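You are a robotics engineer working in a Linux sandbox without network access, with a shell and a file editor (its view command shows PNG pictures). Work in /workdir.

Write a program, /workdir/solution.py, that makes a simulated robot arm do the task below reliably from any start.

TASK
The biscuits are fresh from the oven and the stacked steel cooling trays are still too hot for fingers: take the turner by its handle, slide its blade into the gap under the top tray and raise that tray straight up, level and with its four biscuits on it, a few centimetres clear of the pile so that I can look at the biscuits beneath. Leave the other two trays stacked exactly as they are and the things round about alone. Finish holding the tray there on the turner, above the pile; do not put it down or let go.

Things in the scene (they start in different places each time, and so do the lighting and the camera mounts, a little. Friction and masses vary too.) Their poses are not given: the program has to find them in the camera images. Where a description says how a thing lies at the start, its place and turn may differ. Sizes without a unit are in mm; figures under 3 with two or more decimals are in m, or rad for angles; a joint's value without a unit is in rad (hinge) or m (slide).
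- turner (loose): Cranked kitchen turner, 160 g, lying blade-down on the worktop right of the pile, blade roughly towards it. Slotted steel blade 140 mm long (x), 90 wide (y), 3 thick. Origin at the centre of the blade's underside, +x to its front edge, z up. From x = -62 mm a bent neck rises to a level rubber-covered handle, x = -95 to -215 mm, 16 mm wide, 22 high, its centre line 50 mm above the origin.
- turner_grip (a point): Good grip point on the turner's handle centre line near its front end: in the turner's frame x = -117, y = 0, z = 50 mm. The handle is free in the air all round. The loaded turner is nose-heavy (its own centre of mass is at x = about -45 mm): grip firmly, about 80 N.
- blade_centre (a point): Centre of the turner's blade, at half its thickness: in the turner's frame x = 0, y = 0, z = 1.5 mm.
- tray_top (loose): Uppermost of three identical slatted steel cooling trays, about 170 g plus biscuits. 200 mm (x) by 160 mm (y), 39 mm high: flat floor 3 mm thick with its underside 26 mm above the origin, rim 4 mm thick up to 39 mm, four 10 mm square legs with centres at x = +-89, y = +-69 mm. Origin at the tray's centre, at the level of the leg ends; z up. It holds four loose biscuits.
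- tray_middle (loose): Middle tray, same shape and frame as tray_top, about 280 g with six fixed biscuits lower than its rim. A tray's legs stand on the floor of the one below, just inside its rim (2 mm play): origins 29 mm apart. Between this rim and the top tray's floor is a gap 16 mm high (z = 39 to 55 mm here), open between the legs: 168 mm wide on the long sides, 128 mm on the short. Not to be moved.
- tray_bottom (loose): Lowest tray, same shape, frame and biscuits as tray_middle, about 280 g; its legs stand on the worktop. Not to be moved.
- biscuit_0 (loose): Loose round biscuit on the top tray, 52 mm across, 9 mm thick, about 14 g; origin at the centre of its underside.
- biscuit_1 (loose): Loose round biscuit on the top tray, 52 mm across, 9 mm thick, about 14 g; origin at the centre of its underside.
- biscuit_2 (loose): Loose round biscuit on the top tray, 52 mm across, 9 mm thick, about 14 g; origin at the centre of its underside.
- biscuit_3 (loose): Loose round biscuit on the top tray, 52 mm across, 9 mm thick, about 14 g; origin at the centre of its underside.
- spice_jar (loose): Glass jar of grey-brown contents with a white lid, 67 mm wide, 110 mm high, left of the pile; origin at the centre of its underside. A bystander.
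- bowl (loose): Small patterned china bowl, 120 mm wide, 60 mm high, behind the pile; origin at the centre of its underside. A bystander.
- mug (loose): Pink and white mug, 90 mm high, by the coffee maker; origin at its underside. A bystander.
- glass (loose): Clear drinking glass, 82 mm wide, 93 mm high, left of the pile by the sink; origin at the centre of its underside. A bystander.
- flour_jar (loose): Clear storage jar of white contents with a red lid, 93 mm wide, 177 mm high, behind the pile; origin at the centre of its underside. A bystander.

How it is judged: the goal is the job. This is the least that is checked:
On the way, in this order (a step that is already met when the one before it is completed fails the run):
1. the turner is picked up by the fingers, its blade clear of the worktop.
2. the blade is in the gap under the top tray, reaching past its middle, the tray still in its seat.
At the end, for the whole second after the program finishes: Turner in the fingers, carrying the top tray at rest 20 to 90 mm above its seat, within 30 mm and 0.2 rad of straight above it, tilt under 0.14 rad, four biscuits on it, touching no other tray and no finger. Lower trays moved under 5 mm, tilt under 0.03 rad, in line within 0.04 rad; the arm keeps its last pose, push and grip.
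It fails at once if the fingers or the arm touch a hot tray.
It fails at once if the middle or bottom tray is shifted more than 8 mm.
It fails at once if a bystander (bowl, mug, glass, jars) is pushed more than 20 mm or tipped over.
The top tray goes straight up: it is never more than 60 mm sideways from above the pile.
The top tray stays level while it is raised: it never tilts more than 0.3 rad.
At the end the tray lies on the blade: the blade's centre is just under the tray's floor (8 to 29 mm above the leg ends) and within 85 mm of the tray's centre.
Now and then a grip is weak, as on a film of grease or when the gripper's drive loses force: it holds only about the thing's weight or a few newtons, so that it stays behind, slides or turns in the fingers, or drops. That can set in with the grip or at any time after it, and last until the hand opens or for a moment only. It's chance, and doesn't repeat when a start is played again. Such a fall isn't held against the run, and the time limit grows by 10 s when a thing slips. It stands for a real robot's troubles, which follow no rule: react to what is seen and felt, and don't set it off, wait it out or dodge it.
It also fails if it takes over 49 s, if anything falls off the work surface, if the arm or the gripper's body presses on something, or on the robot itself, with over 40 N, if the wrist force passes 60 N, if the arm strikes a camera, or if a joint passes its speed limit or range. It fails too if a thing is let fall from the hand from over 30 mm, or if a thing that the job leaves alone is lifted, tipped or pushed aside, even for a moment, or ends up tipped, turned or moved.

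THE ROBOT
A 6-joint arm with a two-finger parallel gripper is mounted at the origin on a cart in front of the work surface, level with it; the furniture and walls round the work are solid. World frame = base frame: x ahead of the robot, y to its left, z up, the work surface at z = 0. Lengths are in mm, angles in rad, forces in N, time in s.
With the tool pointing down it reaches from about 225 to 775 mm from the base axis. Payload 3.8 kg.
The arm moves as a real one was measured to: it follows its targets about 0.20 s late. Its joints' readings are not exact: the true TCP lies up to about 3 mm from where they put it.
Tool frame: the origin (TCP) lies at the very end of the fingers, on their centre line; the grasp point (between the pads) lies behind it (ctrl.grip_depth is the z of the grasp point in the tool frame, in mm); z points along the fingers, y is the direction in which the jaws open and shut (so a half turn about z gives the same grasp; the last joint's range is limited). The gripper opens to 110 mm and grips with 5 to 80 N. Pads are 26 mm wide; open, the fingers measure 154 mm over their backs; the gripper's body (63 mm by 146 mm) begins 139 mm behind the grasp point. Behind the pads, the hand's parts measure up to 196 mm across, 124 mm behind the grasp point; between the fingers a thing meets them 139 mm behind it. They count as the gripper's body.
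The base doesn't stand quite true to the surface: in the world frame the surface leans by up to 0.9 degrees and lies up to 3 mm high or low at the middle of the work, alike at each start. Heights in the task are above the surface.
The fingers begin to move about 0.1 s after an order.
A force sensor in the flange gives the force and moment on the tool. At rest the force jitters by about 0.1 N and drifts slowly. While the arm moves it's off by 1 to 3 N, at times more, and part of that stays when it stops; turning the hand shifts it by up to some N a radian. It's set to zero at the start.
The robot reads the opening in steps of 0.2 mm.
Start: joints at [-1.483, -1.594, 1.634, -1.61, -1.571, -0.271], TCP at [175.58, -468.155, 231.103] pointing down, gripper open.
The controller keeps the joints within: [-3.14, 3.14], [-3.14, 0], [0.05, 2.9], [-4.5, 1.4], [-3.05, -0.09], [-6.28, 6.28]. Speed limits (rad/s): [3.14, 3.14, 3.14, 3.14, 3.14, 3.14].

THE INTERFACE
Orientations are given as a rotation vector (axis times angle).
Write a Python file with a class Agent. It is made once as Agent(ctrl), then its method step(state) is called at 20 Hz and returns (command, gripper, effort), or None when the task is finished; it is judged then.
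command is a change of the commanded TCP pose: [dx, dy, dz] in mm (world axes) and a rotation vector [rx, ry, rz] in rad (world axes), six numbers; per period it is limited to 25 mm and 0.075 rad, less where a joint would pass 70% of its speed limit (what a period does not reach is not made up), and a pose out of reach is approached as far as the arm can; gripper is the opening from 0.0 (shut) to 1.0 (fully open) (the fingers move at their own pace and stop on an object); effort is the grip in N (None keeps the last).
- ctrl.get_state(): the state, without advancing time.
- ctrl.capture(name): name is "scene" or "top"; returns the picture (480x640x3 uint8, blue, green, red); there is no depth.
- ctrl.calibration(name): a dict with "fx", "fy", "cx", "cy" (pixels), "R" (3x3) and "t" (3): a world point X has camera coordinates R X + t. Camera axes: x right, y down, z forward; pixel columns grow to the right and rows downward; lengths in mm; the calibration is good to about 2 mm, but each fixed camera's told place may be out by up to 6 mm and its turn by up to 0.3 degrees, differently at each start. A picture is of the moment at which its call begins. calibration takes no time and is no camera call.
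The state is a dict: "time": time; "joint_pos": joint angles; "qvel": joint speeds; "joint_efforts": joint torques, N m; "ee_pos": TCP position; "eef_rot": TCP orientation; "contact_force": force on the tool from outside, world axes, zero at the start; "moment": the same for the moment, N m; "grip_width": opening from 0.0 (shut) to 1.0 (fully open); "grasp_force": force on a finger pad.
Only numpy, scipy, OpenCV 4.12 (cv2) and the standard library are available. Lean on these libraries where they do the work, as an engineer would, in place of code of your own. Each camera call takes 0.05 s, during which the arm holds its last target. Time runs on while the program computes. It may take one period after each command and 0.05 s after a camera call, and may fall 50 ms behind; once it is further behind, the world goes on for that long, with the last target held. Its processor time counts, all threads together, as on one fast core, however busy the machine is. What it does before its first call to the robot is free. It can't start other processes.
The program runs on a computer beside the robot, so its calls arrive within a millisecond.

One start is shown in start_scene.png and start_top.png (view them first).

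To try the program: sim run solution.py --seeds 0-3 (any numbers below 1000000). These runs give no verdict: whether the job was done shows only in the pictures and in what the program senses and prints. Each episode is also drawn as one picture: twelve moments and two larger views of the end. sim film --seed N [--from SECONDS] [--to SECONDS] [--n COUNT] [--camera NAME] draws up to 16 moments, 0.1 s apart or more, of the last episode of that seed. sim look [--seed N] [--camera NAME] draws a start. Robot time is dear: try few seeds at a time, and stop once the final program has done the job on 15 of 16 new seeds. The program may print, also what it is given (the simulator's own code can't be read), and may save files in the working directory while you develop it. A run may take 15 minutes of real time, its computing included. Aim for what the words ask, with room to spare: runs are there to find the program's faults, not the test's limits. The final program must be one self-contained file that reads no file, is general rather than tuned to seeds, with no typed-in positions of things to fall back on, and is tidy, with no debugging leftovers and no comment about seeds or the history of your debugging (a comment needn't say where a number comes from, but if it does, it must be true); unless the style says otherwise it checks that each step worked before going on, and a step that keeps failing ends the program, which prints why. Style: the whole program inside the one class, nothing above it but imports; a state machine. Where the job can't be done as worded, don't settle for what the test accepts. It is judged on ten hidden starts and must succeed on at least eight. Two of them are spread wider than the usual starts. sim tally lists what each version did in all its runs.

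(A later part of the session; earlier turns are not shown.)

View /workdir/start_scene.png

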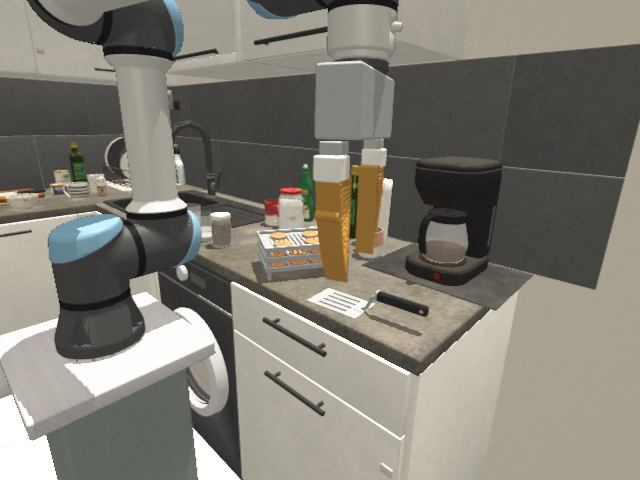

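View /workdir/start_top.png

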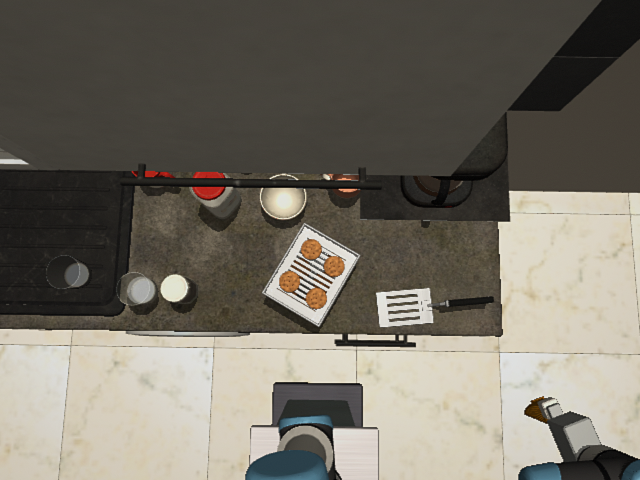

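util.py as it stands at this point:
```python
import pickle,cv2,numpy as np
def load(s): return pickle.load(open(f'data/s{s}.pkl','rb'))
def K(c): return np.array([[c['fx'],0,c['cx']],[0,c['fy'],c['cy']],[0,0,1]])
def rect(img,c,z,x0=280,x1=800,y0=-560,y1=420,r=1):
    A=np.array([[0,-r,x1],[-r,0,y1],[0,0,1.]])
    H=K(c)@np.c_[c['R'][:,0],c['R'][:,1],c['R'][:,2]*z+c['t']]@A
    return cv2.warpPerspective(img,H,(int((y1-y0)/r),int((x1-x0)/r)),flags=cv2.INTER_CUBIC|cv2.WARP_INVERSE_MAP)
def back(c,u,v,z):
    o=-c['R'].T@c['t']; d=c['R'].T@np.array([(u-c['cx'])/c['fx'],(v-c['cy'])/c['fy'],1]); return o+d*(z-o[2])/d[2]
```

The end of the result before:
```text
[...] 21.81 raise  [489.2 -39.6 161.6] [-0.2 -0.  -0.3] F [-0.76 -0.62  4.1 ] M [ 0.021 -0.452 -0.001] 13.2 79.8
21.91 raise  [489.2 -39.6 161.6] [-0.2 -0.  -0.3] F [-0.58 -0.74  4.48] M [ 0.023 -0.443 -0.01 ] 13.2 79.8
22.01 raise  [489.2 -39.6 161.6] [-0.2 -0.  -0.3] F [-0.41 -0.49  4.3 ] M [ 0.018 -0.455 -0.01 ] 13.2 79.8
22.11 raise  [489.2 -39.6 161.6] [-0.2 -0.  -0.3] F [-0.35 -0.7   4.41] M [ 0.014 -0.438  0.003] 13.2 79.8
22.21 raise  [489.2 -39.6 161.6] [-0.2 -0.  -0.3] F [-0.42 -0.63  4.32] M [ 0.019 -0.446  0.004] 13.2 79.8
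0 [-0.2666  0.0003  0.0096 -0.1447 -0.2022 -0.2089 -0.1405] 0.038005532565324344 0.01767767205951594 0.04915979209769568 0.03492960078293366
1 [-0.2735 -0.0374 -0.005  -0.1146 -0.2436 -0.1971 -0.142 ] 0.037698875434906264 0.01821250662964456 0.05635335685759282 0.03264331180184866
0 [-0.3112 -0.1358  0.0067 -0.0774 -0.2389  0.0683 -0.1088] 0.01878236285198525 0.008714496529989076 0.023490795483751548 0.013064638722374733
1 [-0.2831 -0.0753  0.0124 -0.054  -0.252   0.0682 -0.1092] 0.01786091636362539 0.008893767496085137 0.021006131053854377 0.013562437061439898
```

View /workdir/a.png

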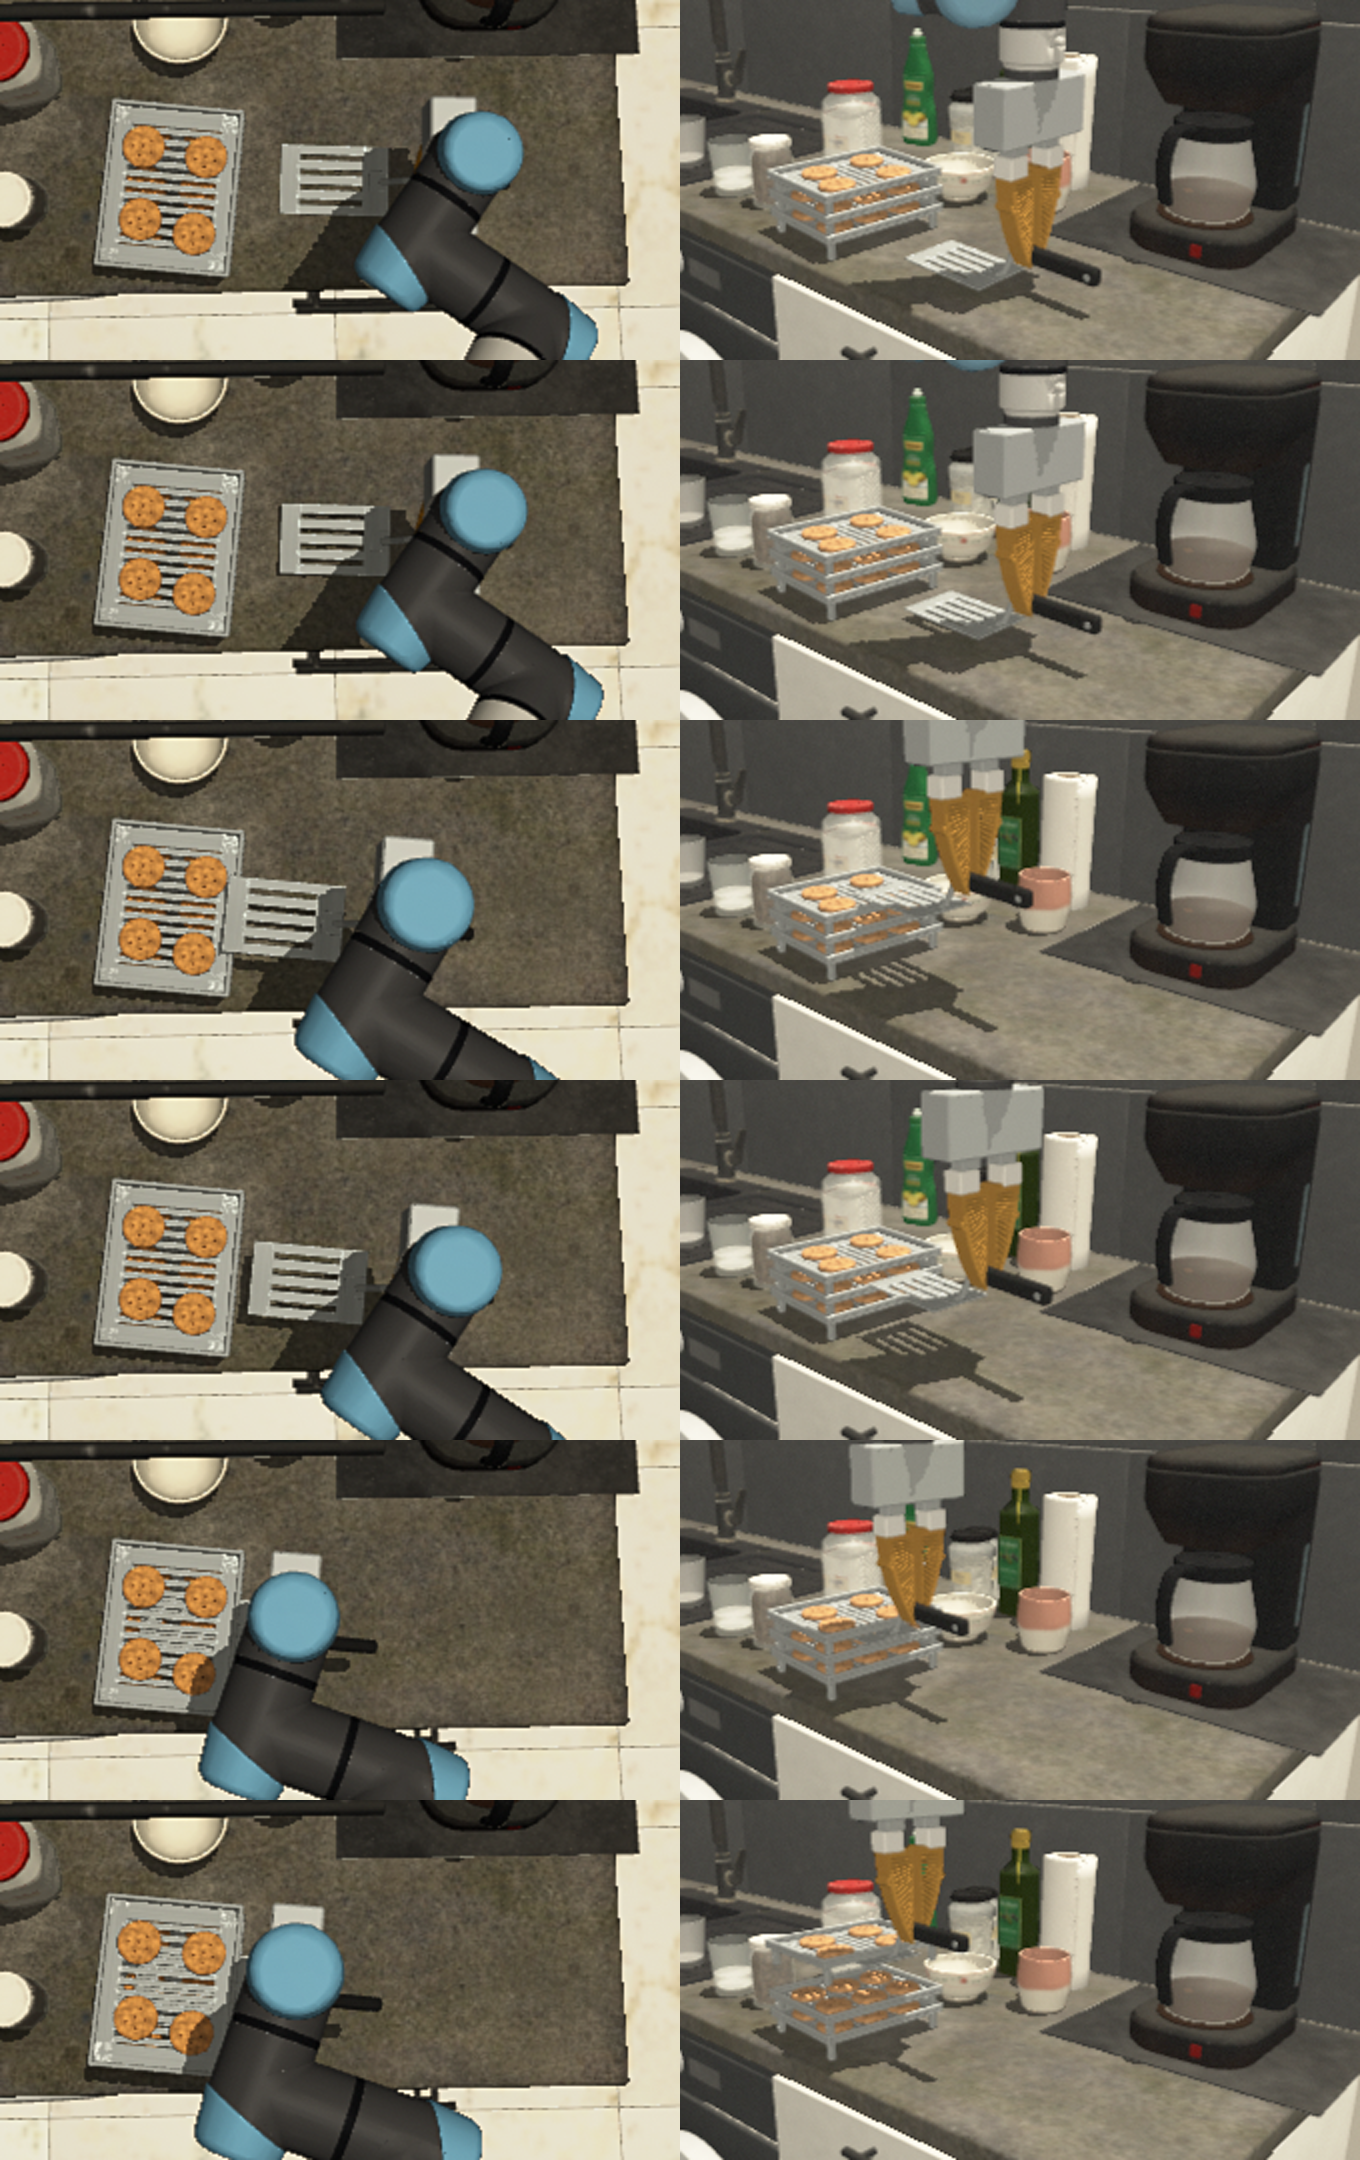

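```bash
cd /workdir; cat > solution.py <<'E'
from collections import Counter, deque

import cv2
import numpy as np
from scipy.ndimage import map_coordinates
from scipy.optimize import least_squares
from scipy.spatial.transform import Rotation


class Agent:
    """Raises the top cooling tray on a kitchen turner.

    A state machine. Each state is a generator that yields once per control
    period and returns the next state:

        survey > reach > grip > pick_up > carry > touch_rim > insert > raise_tray > done

    When the turner slips it is rested on something and gripped afresh:

        just off the worktop   regrip > grip
        in the air             put_back > back_off > survey
        in the gap             regrip_in_gap > raise_tray

    Lengths are in mm, forces in N, moments in N m; poses are 4x4 matrices.
    """

    PERIOD = 0.05
    MAX_VISITS = 5
    VIEW_X, VIEW_Y = (280.0, 800.0), (-620.0, 460.0)  # part of the worktop that is searched

    # The turner, in its own frame.
    BLADE_LENGTH, BLADE_WIDTH, BLADE_THICKNESS = 140.0, 90.0, 3.0
    SLOT_X, SLOT_Y, SLOT_WIDTH = (-36.0, 44.5), (-29.1, -9.7, 9.7, 29.1), 7.5
    HANDLE_X, HANDLE_WIDTH, HANDLE_Z = (-215.0, -95.0), 16.0, 50.0
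    GRIP_X = -117.0

    # The pile, with heights above the worktop.
    TRAY_LENGTH, TRAY_WIDTH, BISCUIT_DIAMETER = 200.0, 160.0, 52.0
    PILE_BOTTOM, GAP_BOTTOM, GAP_TOP, PILE_TOP = 26.0, 68.0, 84.0, 97.0

    # Depths of the blade's front edge past the near side of the pile.
    STANDOFF_DEPTH, TOUCH_DEPTH, FULL_DEPTH = -16.0, 10.0, 120.0
    REST_DEPTH = 123.0  # the turner balances on the middle tray's rim
    CARRY_HEIGHT = 110.0
    LIFT = 46.0

    # The hand.
    FULL_OPENING, OPENING = 110.0, 52.0
    FIRM, LOOSE = 80.0, 10.0
    INERTIA = 0.29  # wrist moment per m/s^2 of the hand's acceleration
    TURNER_LOAD, TRAY_LOAD = 0.06, 0.28  # least nose-down moment with each aloft
    LOAD_JUMP = 0.07  # a change of moment that means contact or slip

    def __init__(self, ctrl):
        cv2.setNumThreads(1)
        self.ctrl = ctrl
        self.hand_on_turner = self.pose((self.GRIP_X, 0, self.HANDLE_Z + ctrl.grip_depth), roll=np.pi)
        self.track, self.loads = deque(maxlen=3), deque(maxlen=4)
        self.sense(ctrl.get_state())
        self.lookout = self.target = self.hand
        self.opening, self.effort = self.OPENING, self.FIRM
        self.pile = None  # as the camera sees it
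        self.gap = None  # foot of the pile's near side, x inwards, where the blade finds it
        self.home = None  # where the turner lay on the worktop
        self.empty_load = self.usual_load = 0.0
        self.tray_set_down = False
        self.visits = Counter()
        self.machine = self.run()

    def step(self, state):
        self.sense(state)
        previous = self.target
        try:
            next(self.machine)
        except StopIteration:
            return None
        return np.concatenate(self.difference(previous, self.target)), self.opening / self.FULL_OPENING, self.effort

    def run(self):
        state = self.survey
        while state is not None:
            self.visits[state.__name__] += 1
            if self.visits[state.__name__] > self.MAX_VISITS:
                self.give_up(f"the step '{state.__name__}' was tried {self.MAX_VISITS} times")
                return
            state = yield from state()

    def retry(self, reason, state):
        print(f"{self.state['time']:.1f} s: {reason}; next: {state.__name__}")
        return state

    def give_up(self, reason):
        print(f"{self.state['time']:.1f} s: giving up: {reason}")

    # ------------------------------------------------------------------ the job

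    def survey(self):
        yield
        image, camera = self.look()
        if self.pile is None:
            self.pile = self.find_pile(image, camera)
        if self.pile is None:
            return self.retry("the pile is not to be seen", self.survey)
        self.home = self.find_turner(image, camera)
        if self.home is None:
            return self.retry("the turner is not to be seen lying flat", self.survey)
        if self.distance_to_pile(self.home, self.GRIP_X, 0) < self.OPENING / 2 + 40:
            return self.give_up("the handle lies too near the hot trays")
        return self.reach

    def reach(self):
        yield from self.move(self.over(self.home, z=55), 260)
        if (yield from self.move(self.over(self.home), 70, self.bump_alarm())):
            return self.retry("the fingers met something", self.back_off)
        if not (yield from self.settle()):
            return self.retry("the hand did not get to the handle", self.back_off)
        return self.grip

    def grip(self):
        yield from self.close_hand()
        if not self.has_handle():
            return self.retry("the fingers missed the handle", self.back_off)
        if self.grip_is_weak():
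            return self.retry("the grip is weak", self.regrip)
        return self.pick_up

    def pick_up(self):
        yield from self.move(self.over(self.home, z=10), 30)
        yield from self.wait(0.25)
        self.usual_load = self.load(3)
        if self.grip_is_weak() or self.usual_load - self.empty_load < self.TURNER_LOAD:
            return self.retry("the blade stayed on the worktop", self.regrip)
        return self.carry

    def carry(self):
        """Bring the blade before the pile, and see where it really is."""
        self.gap = self.pile @ self.pose((0, -self.TRAY_WIDTH / 2, 0), np.pi / 2)
        clear = self.clear_of_pile(self.home, 12)
        standoff = self.at_gap(self.STANDOFF_DEPTH, self.CARRY_HEIGHT)
        for goal, speed in ((self.over(clear, z=10), 60), (self.over(clear, z=self.CARRY_HEIGHT), 130), (standoff, 190)):
            if (yield from self.move(goal, speed, self.disturbed)):
                return self.retry("the turner slipped on the way", self.put_back)
        yield from self.settle()
        offset = self.blade_offset(*self.look())
        if offset is None or self.disturbed():
            return self.retry("the blade is not where the hand should hold it", self.put_back)
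        self.gap[:2, 3] -= offset
        return self.touch_rim

    def touch_rim(self):
        """Learn the gap's height by lowering the blade's edge onto the top tray's rim."""
        if (yield from self.move(self.at_gap(self.TOUCH_DEPTH, self.CARRY_HEIGHT), 45, self.disturbed)):
            return self.retry("the turner slipped before the pile", self.put_back)
        lowest = self.at_gap(self.TOUCH_DEPTH, self.PILE_TOP - 14)
        if not (yield from self.move(lowest, 11, self.disturbed, smooth=False)):
            return self.retry("the blade did not meet the rim", self.put_back)
        error = self.blade_in_gap()[2] + 0.8 - self.PILE_TOP
        self.gap[2, 3] += error
        yield from self.move(self.at_gap(self.TOUCH_DEPTH, self.PILE_TOP + 4), 30)
        yield from self.wait(0.2)
        if self.disturbed() or error > 9:
            return self.retry("the blade droops", self.put_back)
        return self.insert

    def insert(self):
        height = (self.GAP_BOTTOM + self.GAP_TOP - self.BLADE_THICKNESS) / 2
        legs = ((self.STANDOFF_DEPTH + 6, self.PILE_TOP + 4, 45), (self.STANDOFF_DEPTH + 6, height, 50),
                (6, height, 20), (self.FULL_DEPTH, height, 65))
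        for depth, z, speed in legs:
            if (yield from self.move(self.at_gap(depth, z), speed, self.disturbed)):
                break
        else:
            yield from self.wait(0.2)
            if not self.disturbed():
                return self.raise_tray
        if self.blade_in_gap()[0] > 10:
            return self.retry("the turner slipped or caught in the gap", self.regrip_in_gap)
        return self.retry("the turner slipped or caught before the gap", self.put_back)

    def raise_tray(self):
        seated = self.GAP_TOP - self.BLADE_THICKNESS
        aloft = seated + (18 if self.tray_set_down else 8)
        heaviest = 0.0

        def not_carried():
            nonlocal heaviest
            load = self.load(3) - self.empty_load
            heaviest = max(heaviest, min(self.loads) - self.empty_load)
            missing = self.blade_in_gap()[2] > aloft and load < self.TRAY_LOAD
            return self.grip_is_weak() or missing or load < heaviest - 0.15

        slipped = yield from self.move(self.at_gap(self.FULL_DEPTH, seated + self.LIFT), 28, not_carried)
        if slipped or (yield from self.wait(0.6, not_carried)):
            self.tray_set_down |= heaviest > self.TRAY_LOAD
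            return self.retry("the turner gave way under the tray", self.regrip_in_gap)
        return self.done

    def done(self):
        yield
        print(f"{self.state['time']:.1f} s: holding the top tray above the pile")

    # ----------------------------------------------------------------- recovery

    def regrip(self):
        yield from self.move(self.over(self.home), 25, self.yield_to_support)
        yield from self.settle()
        held = self.has_handle()
        yield from self.open_hand()
        return self.grip if held else self.back_off

    def put_back(self):
        """Lay the turner down where it lay, swinging it about its front edge, which may be dragging."""
        depth, _, height = self.blade_in_gap()
        if depth > self.STANDOFF_DEPTH and height > self.GAP_BOTTOM - 10:
            yield from self.move(self.target @ self.pose((self.STANDOFF_DEPTH - depth, 0, 0)), 50)
        edge = self.BLADE_LENGTH / 2 - self.GRIP_X

        def arc(z):
            return edge - np.sqrt(edge ** 2 - z * (z + 2 * self.HANDLE_Z))

        home = self.clear_of_pile(self.home, 60)
        x, _, height = (np.linalg.inv(home) @ self.target @ np.linalg.inv(self.hand_on_turner))[:3, 3]
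        height = np.clip(height, 0, self.CARRY_HEIGHT)
        shift = min(0, x - arc(height))  # a steeply hanging blade can be pulled but not pushed

        def path(share):
            z = height * (1 - share)
            return self.over(home, shift + arc(z), z)

        yield from self.move(path(0), 150, lambda: not self.has_handle())
        yield from self.follow(path, 0.4 + height / 70, self.yield_to_support)
        yield from self.move(self.over(home), 80, self.yield_to_support)
        yield from self.settle()
        return self.back_off

    def back_off(self):
        yield from self.open_hand()
        above = self.target.copy()
        above[2, 3] = max(above[2, 3], self.PILE_TOP + 40)
        yield from self.move(above, 150)
        yield from self.move(self.lookout, 280)
        return self.survey

    def regrip_in_gap(self):
        """Rest the turner on the middle tray's rim, far enough in to balance, and grip it afresh."""
        depth = self.blade_in_gap()[0]
        yield from self.move(self.at_gap(depth, self.GAP_BOTTOM - 1), 30, self.yield_to_support)
        if self.has_handle():
            yield from self.move(self.at_gap(self.REST_DEPTH, self.GAP_BOTTOM - 1), 35, self.yield_to_support)
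            yield from self.settle()
        elif depth < self.FULL_DEPTH - 10:
            return self.retry("the turner fell from the fingers", self.back_off)
        yield from self.open_hand()
        yield from self.move(self.at_gap(self.REST_DEPTH, self.GAP_BOTTOM), 30)
        yield from self.close_hand()
        if not self.has_handle():
            return self.retry("the handle is gone from the gap", self.back_off)
        return self.raise_tray

    # ------------------------------------------------------------------ feeling

    def sense(self, state):
        """Note the hand's pose, and the nose-down wrist moment less the share due to inertia."""
        self.state = state
        self.hand = self.pose(state["ee_pos"])
        self.hand[:3, :3] = Rotation.from_rotvec(state["eef_rot"]).as_matrix()
        if not self.track or state["time"] > self.track[-1][0] + self.PERIOD / 2:
            self.track.append((state["time"], *state["ee_pos"]))
        acceleration = np.zeros(3)
        if len(self.track) == 3:
            track = np.array(self.track)
            acceleration = 2 * np.polyfit(track[:, 0] - state["time"], track[:, 1:] / 1000, 2)[0]
        self.loads.append(-state["moment"] @ self.hand[:3, 1] - self.INERTIA * acceleration @ self.hand[:3, 0])

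    def load(self, samples):
        return np.mean(list(self.loads)[-samples:])

    def width(self):
        return self.state["grip_width"] * self.FULL_OPENING

    def has_handle(self):
        return 0.4 * self.HANDLE_WIDTH < self.width() < 1.5 * self.HANDLE_WIDTH

    def grip_is_weak(self):
        return self.state["grasp_force"] < 0.6 * self.FIRM or not self.has_handle()

    def disturbed(self):
        """Has the carried turner slipped or touched something? Follows the sensor's slow drift."""
        jump = self.load(2) - self.usual_load
        if abs(jump) > self.LOAD_JUMP:
            return True
        self.usual_load += 0.03 * jump
        return self.grip_is_weak()

    def yield_to_support(self):
        """Let the handle turn in the fingers once the blade is pressed down; true if it is lost."""
        if self.load(1) < self.empty_load - 0.15:
            self.effort = self.LOOSE
        return not self.has_handle()

    def bump_alarm(self):
        before = self.state["contact_force"][2]
        return lambda: self.state["contact_force"][2] - before > 10

    # ------------------------------------------------------------------- moving

    def follow(self, path, duration, until=None, smooth=True):
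        """Run the target along path(0..1); true if `until` cut the move short."""
        steps = int(np.ceil(duration / self.PERIOD))
        for share in np.arange(1, steps + 1) / steps:
            if until and until():
                return True
            self.target = path(share * share * (3 - 2 * share) if smooth else share)
            yield
        return False

    def move(self, goal, speed, until=None, smooth=True):
        """Go straight to a pose at a mean speed in mm/s."""
        start = self.target
        shift, turn = self.difference(start, goal)
        length = max(np.linalg.norm(shift), 350 * np.linalg.norm(turn))
        if length < 0.1:
            return False

        def path(share):
            pose = self.pose(start[:3, 3] + share * shift)
            pose[:3, :3] = Rotation.from_rotvec(share * turn).as_matrix() @ start[:3, :3]
            return pose

        return (yield from self.follow(path, max(length / speed, np.sqrt(length) / 16), until, smooth))

    def wait(self, duration, until=None):
        return (yield from self.follow(lambda _: self.target, duration, until))

    def settle(self):
        return (yield from self.wait(1.0, lambda: np.linalg.norm(self.difference(self.hand, self.target)[0]) < 0.8))

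    def open_hand(self):
        self.opening, self.effort = self.OPENING, self.FIRM
        yield from self.wait(1.0, lambda: self.width() > self.OPENING - 3)

    def close_hand(self):
        self.opening, self.effort = 0.0, self.FIRM
        yield from self.wait(0.15)
        self.empty_load = self.load(4)
        yield from self.wait(1.0, lambda: self.width() < self.HANDLE_WIDTH)
        yield from self.wait(0.15)

    # ----------------------------------------------------------------- geometry

    @staticmethod
    def pose(position, yaw=0.0, roll=0.0):
        matrix = np.eye(4)
        matrix[:3, :3] = Rotation.from_euler("ZX", [yaw, roll]).as_matrix()
        matrix[:3, 3] = position
        return matrix

    def flat_pose(self, params):
        x, y, yaw = params
        return self.pose((x, y, 0), yaw)

    @staticmethod
    def transform(pose, points):
        return np.asarray(points, float) @ pose[:3, :3].T + pose[:3, 3]

    @staticmethod
    def difference(start, goal):
        return goal[:3, 3] - start[:3, 3], Rotation.from_matrix(goal[:3, :3] @ start[:3, :3].T).as_rotvec()

    def over(self, frame, x=0.0, z=0.0):
        """The hand's pose that puts the turner's origin at (x, 0, z) in a frame."""
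        return frame @ self.pose((x, 0, z)) @ self.hand_on_turner

    def at_gap(self, depth, height):
        return self.over(self.gap, depth - self.BLADE_LENGTH / 2, height)

    def held_turner(self):
        return self.hand @ np.linalg.inv(self.hand_on_turner)

    def blade_in_gap(self):
        """Depth, side offset and height of the blade's front edge, going by the hand's pose."""
        return self.transform(np.linalg.inv(self.gap) @ self.held_turner(), (self.BLADE_LENGTH / 2, 0, 0))

    def distance_to_pile(self, turner, x, y):
        point = self.transform(np.linalg.inv(self.pile) @ turner, (x, y, 0))
        return np.max(np.abs(point[:2]) - (self.TRAY_LENGTH / 2, self.TRAY_WIDTH / 2))

    def clear_of_pile(self, turner, margin):
        """The turner's pose, drawn back until its front edge is a margin from the pile."""
        front = np.linspace(-0.5, 0.5, 5) * self.BLADE_WIDTH
        while min(self.distance_to_pile(turner, self.BLADE_LENGTH / 2, y) for y in front) < margin:
            turner = turner @ self.pose((-5, 0, 0))
        return turner

    # ------------------------------------------------------------------- seeing

    def look(self):
        """The top camera's picture and its projection matrix."""
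        image, cal = self.ctrl.capture("top"), self.ctrl.calibration("top")
        intrinsics = np.array([[cal["fx"], 0, cal["cx"]], [0, cal["fy"], cal["cy"]], [0, 0, 1]])
        return image, intrinsics @ np.column_stack([cal["R"], cal["t"]])

    @staticmethod
    def project(camera, points):
        pixels = points @ camera[:, :3].T + camera[:, 3]
        return pixels[..., :2] / pixels[..., 2:]

    def sample(self, grey, camera, points):
        pixels = self.project(camera, points)
        return map_coordinates(grey, [pixels[..., 1], pixels[..., 0]], order=1, mode="nearest")

    @staticmethod
    def whiteness(image):
        """High on steel, low on the worktop and the biscuits."""
        return image.min(axis=2).astype(np.float32)

    def plan_view(self, image, camera, height, cell):
        """Resample a picture on a level plane; also returns the map from its cells to the world."""
        (x0, x1), (y0, y1) = self.VIEW_X, self.VIEW_Y
        to_world = np.array([[cell, 0, x0], [0, cell, y0], [0, 0, height], [0, 0, 1]])
        size = int((x1 - x0) / cell), int((y1 - y0) / cell)
        flags = cv2.INTER_LINEAR | cv2.WARP_INVERSE_MAP
        return cv2.warpPerspective(image, camera @ to_world, size, flags=flags), to_world

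    @staticmethod
    def rectangle_edges(x, y, z, bright, step=5.0):
        """Rows of (point, normal) round a level rectangle; the normals point to the darker side."""
        rows = []
        for side, sign in enumerate((-1, 1) if bright else (1, -1)):
            rows += [(u, y[side], z, 0, sign, 0) for u in np.arange(x[0] + 5, x[1] - 4, step)]
            rows += [(x[side], v, z, sign, 0, 0) for v in np.arange(y[0] + 3.5, y[1] - 3, step)]
        return np.array(rows)

    def blade_edges(self):
        x, y, z, half = self.BLADE_LENGTH / 2, self.BLADE_WIDTH / 2, self.BLADE_THICKNESS, self.SLOT_WIDTH / 2
        slots = [self.rectangle_edges(self.SLOT_X, (v - half, v + half), z, False, 10.0) for v in self.SLOT_Y]
        return np.vstack([self.rectangle_edges((-x, x), (-y, y), z, True), *slots])

    def handle_edges(self):
        half = self.HANDLE_WIDTH / 2
        return self.rectangle_edges(self.HANDLE_X, (-half, half), self.HANDLE_Z, False)

    def pile_edges(self, camera, pile):
        """The pile's outline: the top rim, but the lowest tray on the sides that face the camera."""
        x, y = self.TRAY_LENGTH / 2, self.TRAY_WIDTH / 2
        edges = self.rectangle_edges((-x, x), (-y, y), self.PILE_TOP, True)
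        eye = self.transform(np.linalg.inv(pile), -np.linalg.solve(camera[:, :3], camera[:, 3]))
        edges[np.sum((eye - edges[:, :3]) * edges[:, 3:], axis=1) > 0, 2] = self.PILE_BOTTOM
        return edges

    def search_edges(self, grey, camera, edges, pose, reach, step):
        """The contrast across a model's edges at its best level shift, and that shift."""
        grid = np.arange(-reach, reach + step / 2, step)
        shifts = np.array([(x, y, 0) for x in grid for y in grid])
        bright, dark = (self.sample(grey, camera, self.transform(pose, edges[:, :3] + d * edges[:, 3:]) + shifts[:, None])
                        for d in (-step, step))
        contrast = np.clip(bright - dark, -60, 60).mean(axis=1)
        return contrast.max(), shifts[contrast.argmax(), :2]

    def fit_edges(self, grey, camera, edges, params):
        """Pull a level model onto the picture's edges; returns (x, y, yaw) and the share that fits."""
        for reach in (7.0, 4.0, 3.0):
            pose = self.flat_pose(params)
            points, normals = self.transform(pose, edges[:, :3]), edges[:, 3:] @ pose[:3, :3].T
            offsets = np.arange(-reach - 2, reach + 2.1, 0.5)
            profiles = self.sample(grey, camera, points[:, None] + offsets[:, None] * normals[:, None])
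            drops = profiles[:, :-8] - profiles[:, 8:]
            seen = drops.max(axis=1) > 12
            if seen.sum() < 10:
                return params, 0.0
            found = points + offsets[4:-4][drops.argmax(axis=1), None] * normals
            fit = least_squares(
                lambda p: np.sum((self.transform(self.flat_pose(p), edges[:, :3]) - found) * normals, axis=1)[seen],
                params, loss="soft_l1", f_scale=0.8, x_scale="jac", max_nfev=8)
            params = fit.x
        return params, np.sum(np.abs(fit.fun) < 2.5) / len(edges)

    def find_biscuits(self, image, camera):
        cell = 2.0
        view, to_world = self.plan_view(image, camera, self.PILE_TOP, cell)
        brown = cv2.inRange(cv2.cvtColor(view, cv2.COLOR_BGR2HSV), (7, 100, 70), (30, 255, 255))
        radius = self.BISCUIT_DIAMETER / 2 / cell
        grid = np.arange(-int(radius * 1.3), int(radius * 1.3) + 1)
        distance = np.hypot(*np.meshgrid(grid, grid)) / radius
        disc, ring = distance < 0.95, (distance > 1.05) & (distance < 1.3)
        response = cv2.filter2D(brown / 255.0, -1, disc / disc.sum() - ring / ring.sum())
        centres = []
        while response.max() > 0.5:
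            spot = cv2.minMaxLoc(response)[3]
            centres.append((to_world @ (*spot, 1))[:2])
            cv2.circle(response, spot, int(1.7 * radius), 0, -1)
        return np.reshape(centres, (-1, 2))

    def find_pile(self, image, camera):
        """Fit the pile's outline round the largest group of biscuits."""
        biscuits = self.find_biscuits(image, camera)
        if len(biscuits) < 3:
            return None
        groups = np.linalg.norm(biscuits[:, None] - biscuits, axis=2) < 0.7 * self.TRAY_LENGTH
        centre = biscuits[groups[groups.sum(axis=1).argmax()]].mean(axis=0)
        grey = cv2.morphologyEx(self.whiteness(image), cv2.MORPH_CLOSE, np.ones((3, 3)))
        guesses = []
        for yaw in np.arange(-np.pi / 2, np.pi / 2, 0.06):
            pose = self.flat_pose((*centre, yaw))
            contrast, shift = self.search_edges(grey, camera, self.pile_edges(camera, pose)[::3], pose, 25, 5)
            guesses.append((contrast, *(centre + shift), yaw))
        guess = max(guesses)[1:]
        params, share = self.fit_edges(grey, camera, self.pile_edges(camera, self.flat_pose(guess)), guess)
        return self.flat_pose(params) if share > 0.4 else None

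    def blade_template(self, yaw, cell):
        grid = np.arange(-93.0, 93.1, cell)
        x, y = np.meshgrid(grid, grid)
        u, v = x * np.cos(yaw) + y * np.sin(yaw), y * np.cos(yaw) - x * np.sin(yaw)
        outside = np.maximum(np.abs(u) - self.BLADE_LENGTH / 2, np.abs(v) - self.BLADE_WIDTH / 2)
        slots = np.abs(v[..., None] - self.SLOT_Y).min(axis=2) < self.SLOT_WIDTH / 2
        slots &= (u > self.SLOT_X[0]) & (u < self.SLOT_X[1])
        dark = (outside > 0) & (outside < 10), slots
        bright = (outside <= 0) & (outside > -10), (outside <= -10) & ~slots
        template = sum(part / part.sum() for part in bright) - sum(part / part.sum() for part in dark)
        return cv2.GaussianBlur(template, (3, 3), 0.6)

    def find_turner(self, image, camera):
        """Match the slotted blade anywhere but on the pile, then fit it with the handle at either end."""
        grey, cell = self.whiteness(image), 3.0
        view, to_world = self.plan_view(np.log(grey + 30), camera, self.BLADE_THICKNESS, cell)
        outline = self.project(camera, self.transform(self.pile, self.pile_edges(camera, self.pile)[:, :3]))
        hidden = cv2.convexHull(cv2.perspectiveTransform(outline[None], np.linalg.inv(camera @ to_world)).astype(np.int32))
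        guesses = []
        for yaw in np.arange(0, np.pi, np.pi / 24):
            response = cv2.filter2D(view, -1, self.blade_template(yaw, cell))
            cv2.fillConvexPoly(response, hidden, 0)
            _, score, _, spot = cv2.minMaxLoc(response)
            guesses.append((score, *(to_world @ (*spot, 1))[:2], yaw))
        _, x, y, yaw = max(guesses)
        edges = np.vstack([self.blade_edges(), self.handle_edges()])
        fits = [self.fit_edges(grey, camera, edges, (x, y, heading)) for heading in (yaw, yaw - np.pi)]
        params, share = max(fits, key=lambda fit: fit[1])
        return self.flat_pose(params) if share > 0.6 else None

    def blade_offset(self, image, camera):
        """How far the held blade is seen from where the hand puts it; None if it is not seen near there."""
        grey, turner, edges = self.whiteness(image), self.held_turner(), self.blade_edges()
        edges[:, 2] += turner[2, 3]
        centre, yaw = turner[:2, 3], np.arctan2(turner[1, 0], turner[0, 0])
        _, shift = self.search_edges(grey, camera, edges, self.flat_pose((*centre, yaw)), 18, 3)
        params, share = self.fit_edges(grey, camera, edges, (*(centre + shift), yaw))
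        return params[:2] - centre if share > 0.4 else None
E
cat > wrap.txt <<'E'


import pickle
Base = Agent
class Agent(Base):
    def __init__(s, ctrl):
        s.log=[]; s.pics=[]; s.tag=''; s.notes={}
        Base.__init__(s, ctrl)
    def snap(s):
        s.pics.append((s.tag,s.hand,*[(s.ctrl.capture(n),s.ctrl.calibration(n)) for n in ('top','scene')]))
    def run(s):
        state=s.survey
        while state is not None:
            s.tag=state.__name__; s.t0=s.state['time']; s.visits[s.tag]+=1
            if s.visits[s.tag]>s.MAX_VISITS: print('too many',s.tag); return
            if s.tag in('survey','done','grip'): s.snap()
            if s.tag=='insert': print('gap dz %.1f'%s.gap[2,3],'home',s.home[:2,3].round(),'pile',s.pile[:2,3].round())
            state=yield from state()
    def fit_edges(s,*a):
        r=Base.fit_edges(s,*a); s.share=r[1]; return r
    def blade_offset(s,im,cam):
        r=Base.blade_offset(s,im,cam); print('offset',None if r is None else r.round(1),round(s.share,2)); s.notes['held']=(im,cam,s.hand); return r
    def inject(s,out): return out
    def step(s,st):
        out=Base.step(s,st)
        s.log.append((s.tag,st,s.target,s.loads[-1],s.usual_load,s.empty_load,s.effort))
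        if out is None:
            if s.tag!='done': s.snap()
            k='%d_%d'%(s.pile[0,3]*10,s.pile[1,3]*10)
            pickle.dump((s.log,s.pics,s.pile,s.gap,s.notes),open('logs/%s.pkl'%k,'wb')); print('log',k,'load %.2f'%(s.load(4)-s.empty_load)); return None
        return s.inject(out)
E
cat > t4.py <<'E'
from util import *
from solution import Agent
import time
class C:
    grip_depth=-18.9
    def __init__(s,d): s.d=d
    def capture(s,n): return s.d[n][0]
    def calibration(s,n): return s.d[n][1]
    def get_state(s): return s.d['state']
class A(Agent):
    def fit_edges(s,*a):
        r=Agent.fit_edges(s,*a); s.sh.append(round(float(r[1]),2)); return r
for s in range(16):
    v=A(C(load(s))); v.sh=[]; im,cam=v.look()
    t=time.time(); P=v.pile=v.find_pile(im,cam); T=v.find_turner(im,cam)
    print(s,P[:2,3].round(1),np.arctan2(P[1,0],P[0,0]).round(3),T[:2,3].round(1),np.arctan2(T[1,0],T[0,0]).round(3),v.sh,round(time.time()-t,2))
E
python3 t4.py; cat solution.py wrap.txt > dev.py; sim run dev.py --seeds 2-5
```

```text
0 [576.1 164.1] -0.44 [ 533.8 -236.7] 1.726 [0.44, 0.94, 0.72] 0.2
1 [505.8 108.6] -0.111 [519.  -95.6] 1.523 [1.0, 0.98, 0.79] 0.22
2 [501.7 102.6] -0.191 [ 588.3 -173.2] 1.603 [0.98, 0.98, 0.73] 0.2
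3 [497.   55.3] -0.088 [ 468.9 -308.8] 1.396 [1.0, 0.99, 0.73] 0.21
4 [563.5 176.4] 0.082 [ 581.  -192.2] 1.887 [0.71, 0.97, 0.8] 0.2
5 [504.5 255.5] -0.036 [ 547.9 -274.8] 0.987 [0.98, 0.98, 0.7] 0.2
6 [524.5 167.7] 0.003 [ 578.6 -237.1] 1.265 [0.54, 0.98, 0.7] 0.22
7 [513.7 157.9] -0.013 [ 548.1 -314.6] 1.623 [0.84, 0.98, 0.69] 0.2
8 [493.8  61.2] -0.141 [ 500.  -311.3] 1.638 [0.99, 0.98, 0.7] 0.2
9 [528.8 186.6] 0.182 [ 522.5 -192.3] 1.653 [0.79, 0.98, 0.71] 0.19
10 [514.8  -6.2] -0.269 [ 501.6 -281.8] 1.698 [1.0, 0.92, 0.73] 0.19
11 [576.8 124.3] -0.56 [ 492.8 -232.6] 1.185 [0.44, 0.99, 0.72] 0.19
12 [507.8 265.7] -0.28 [ 537.  -110.8] 1.296 [0.99, 0.97, 0.72] 0.19
13 [560.4 168. ] -0.52 [ 472.2 -163.4] 1.202 [0.99, 0.98, 0.71] 0.19
14 [494.9 108.8] 0.115 [ 516.9 -243.9] 1.515 [1.0, 0.96, 0.71] 0.27
15 [523.  191.8] -0.073 [ 564.8 -202.5] 1.841 [0.98, 0.99, 0.7] 0.3
seed 2: ran (16.9 s, 0.15 s of it while the program computed)
  peaks (forces smoothed over 0.04 s; joint_speed as a share of its limit): {'wrist_N': 3.57, 'joint_speed': 0.3}
  printed:
    offset [2.9 0.7] 1.0
    gap dz -0.4 home [ 588. -173.] pile [502. 103.]
    15.6 s: holding the top tray above the pile
    log 5016_1025 load 0.39
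seed 3: ran (16.27 s, 0.17 s of it while the program computed)
  peaks (forces smoothed over 0.04 s; joint_speed as a share of its limit): {'wrist_N': 3.92, 'joint_speed': 0.38}
  printed:
    offset [0.5 0.5] 0.99
    gap dz 1.2 home [ 469. -309.] pile [497.  55.]
    15.0 s: holding the top tray above the pile
    log 4970_552 load 0.46
seed 4: ran (17.02 s, 0.17 s of it while the program computed)
  peaks (forces smoothed over 0.04 s; joint_speed as a share of its limit): {'wrist_N': 4.26, 'joint_speed': 0.23}
  printed:
    offset [-3.  -2.2] 0.83
    gap dz 0.7 home [ 581. -192.] pile [563. 176.]
    15.7 s: holding the top tray above the pile
    log 5634_1764 load 0.47
seed 5: ran (37.11 s, 0.36 s of it while the program computed)
  peaks (forces smoothed over 0.04 s; joint_speed as a share of its limit): {'wrist_N': 4.26, 'joint_speed': 0.6}
  printed:
    4.5 s: the turner slipped on the way; next: put_back
    14.8 s: the turner slipped on the way; next: put_back
    offset [ 0.6 -0.8] 0.86
    gap dz 0.7 home [ 546. -274.] pile [505. 255.]
    35.8 s: holding the top tray above the pile
    log 5045_2554 load 0.54
seed 2 drawn, picture: /workdir/pics/film_24_2.png
seed 3 drawn, picture: /workdir/pics/film_24_3.png
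seed 4 drawn, picture: /workdir/pics/film_24_4.png
seed 5 drawn, picture: /workdir/pics/film_24_5.png
4 run
```

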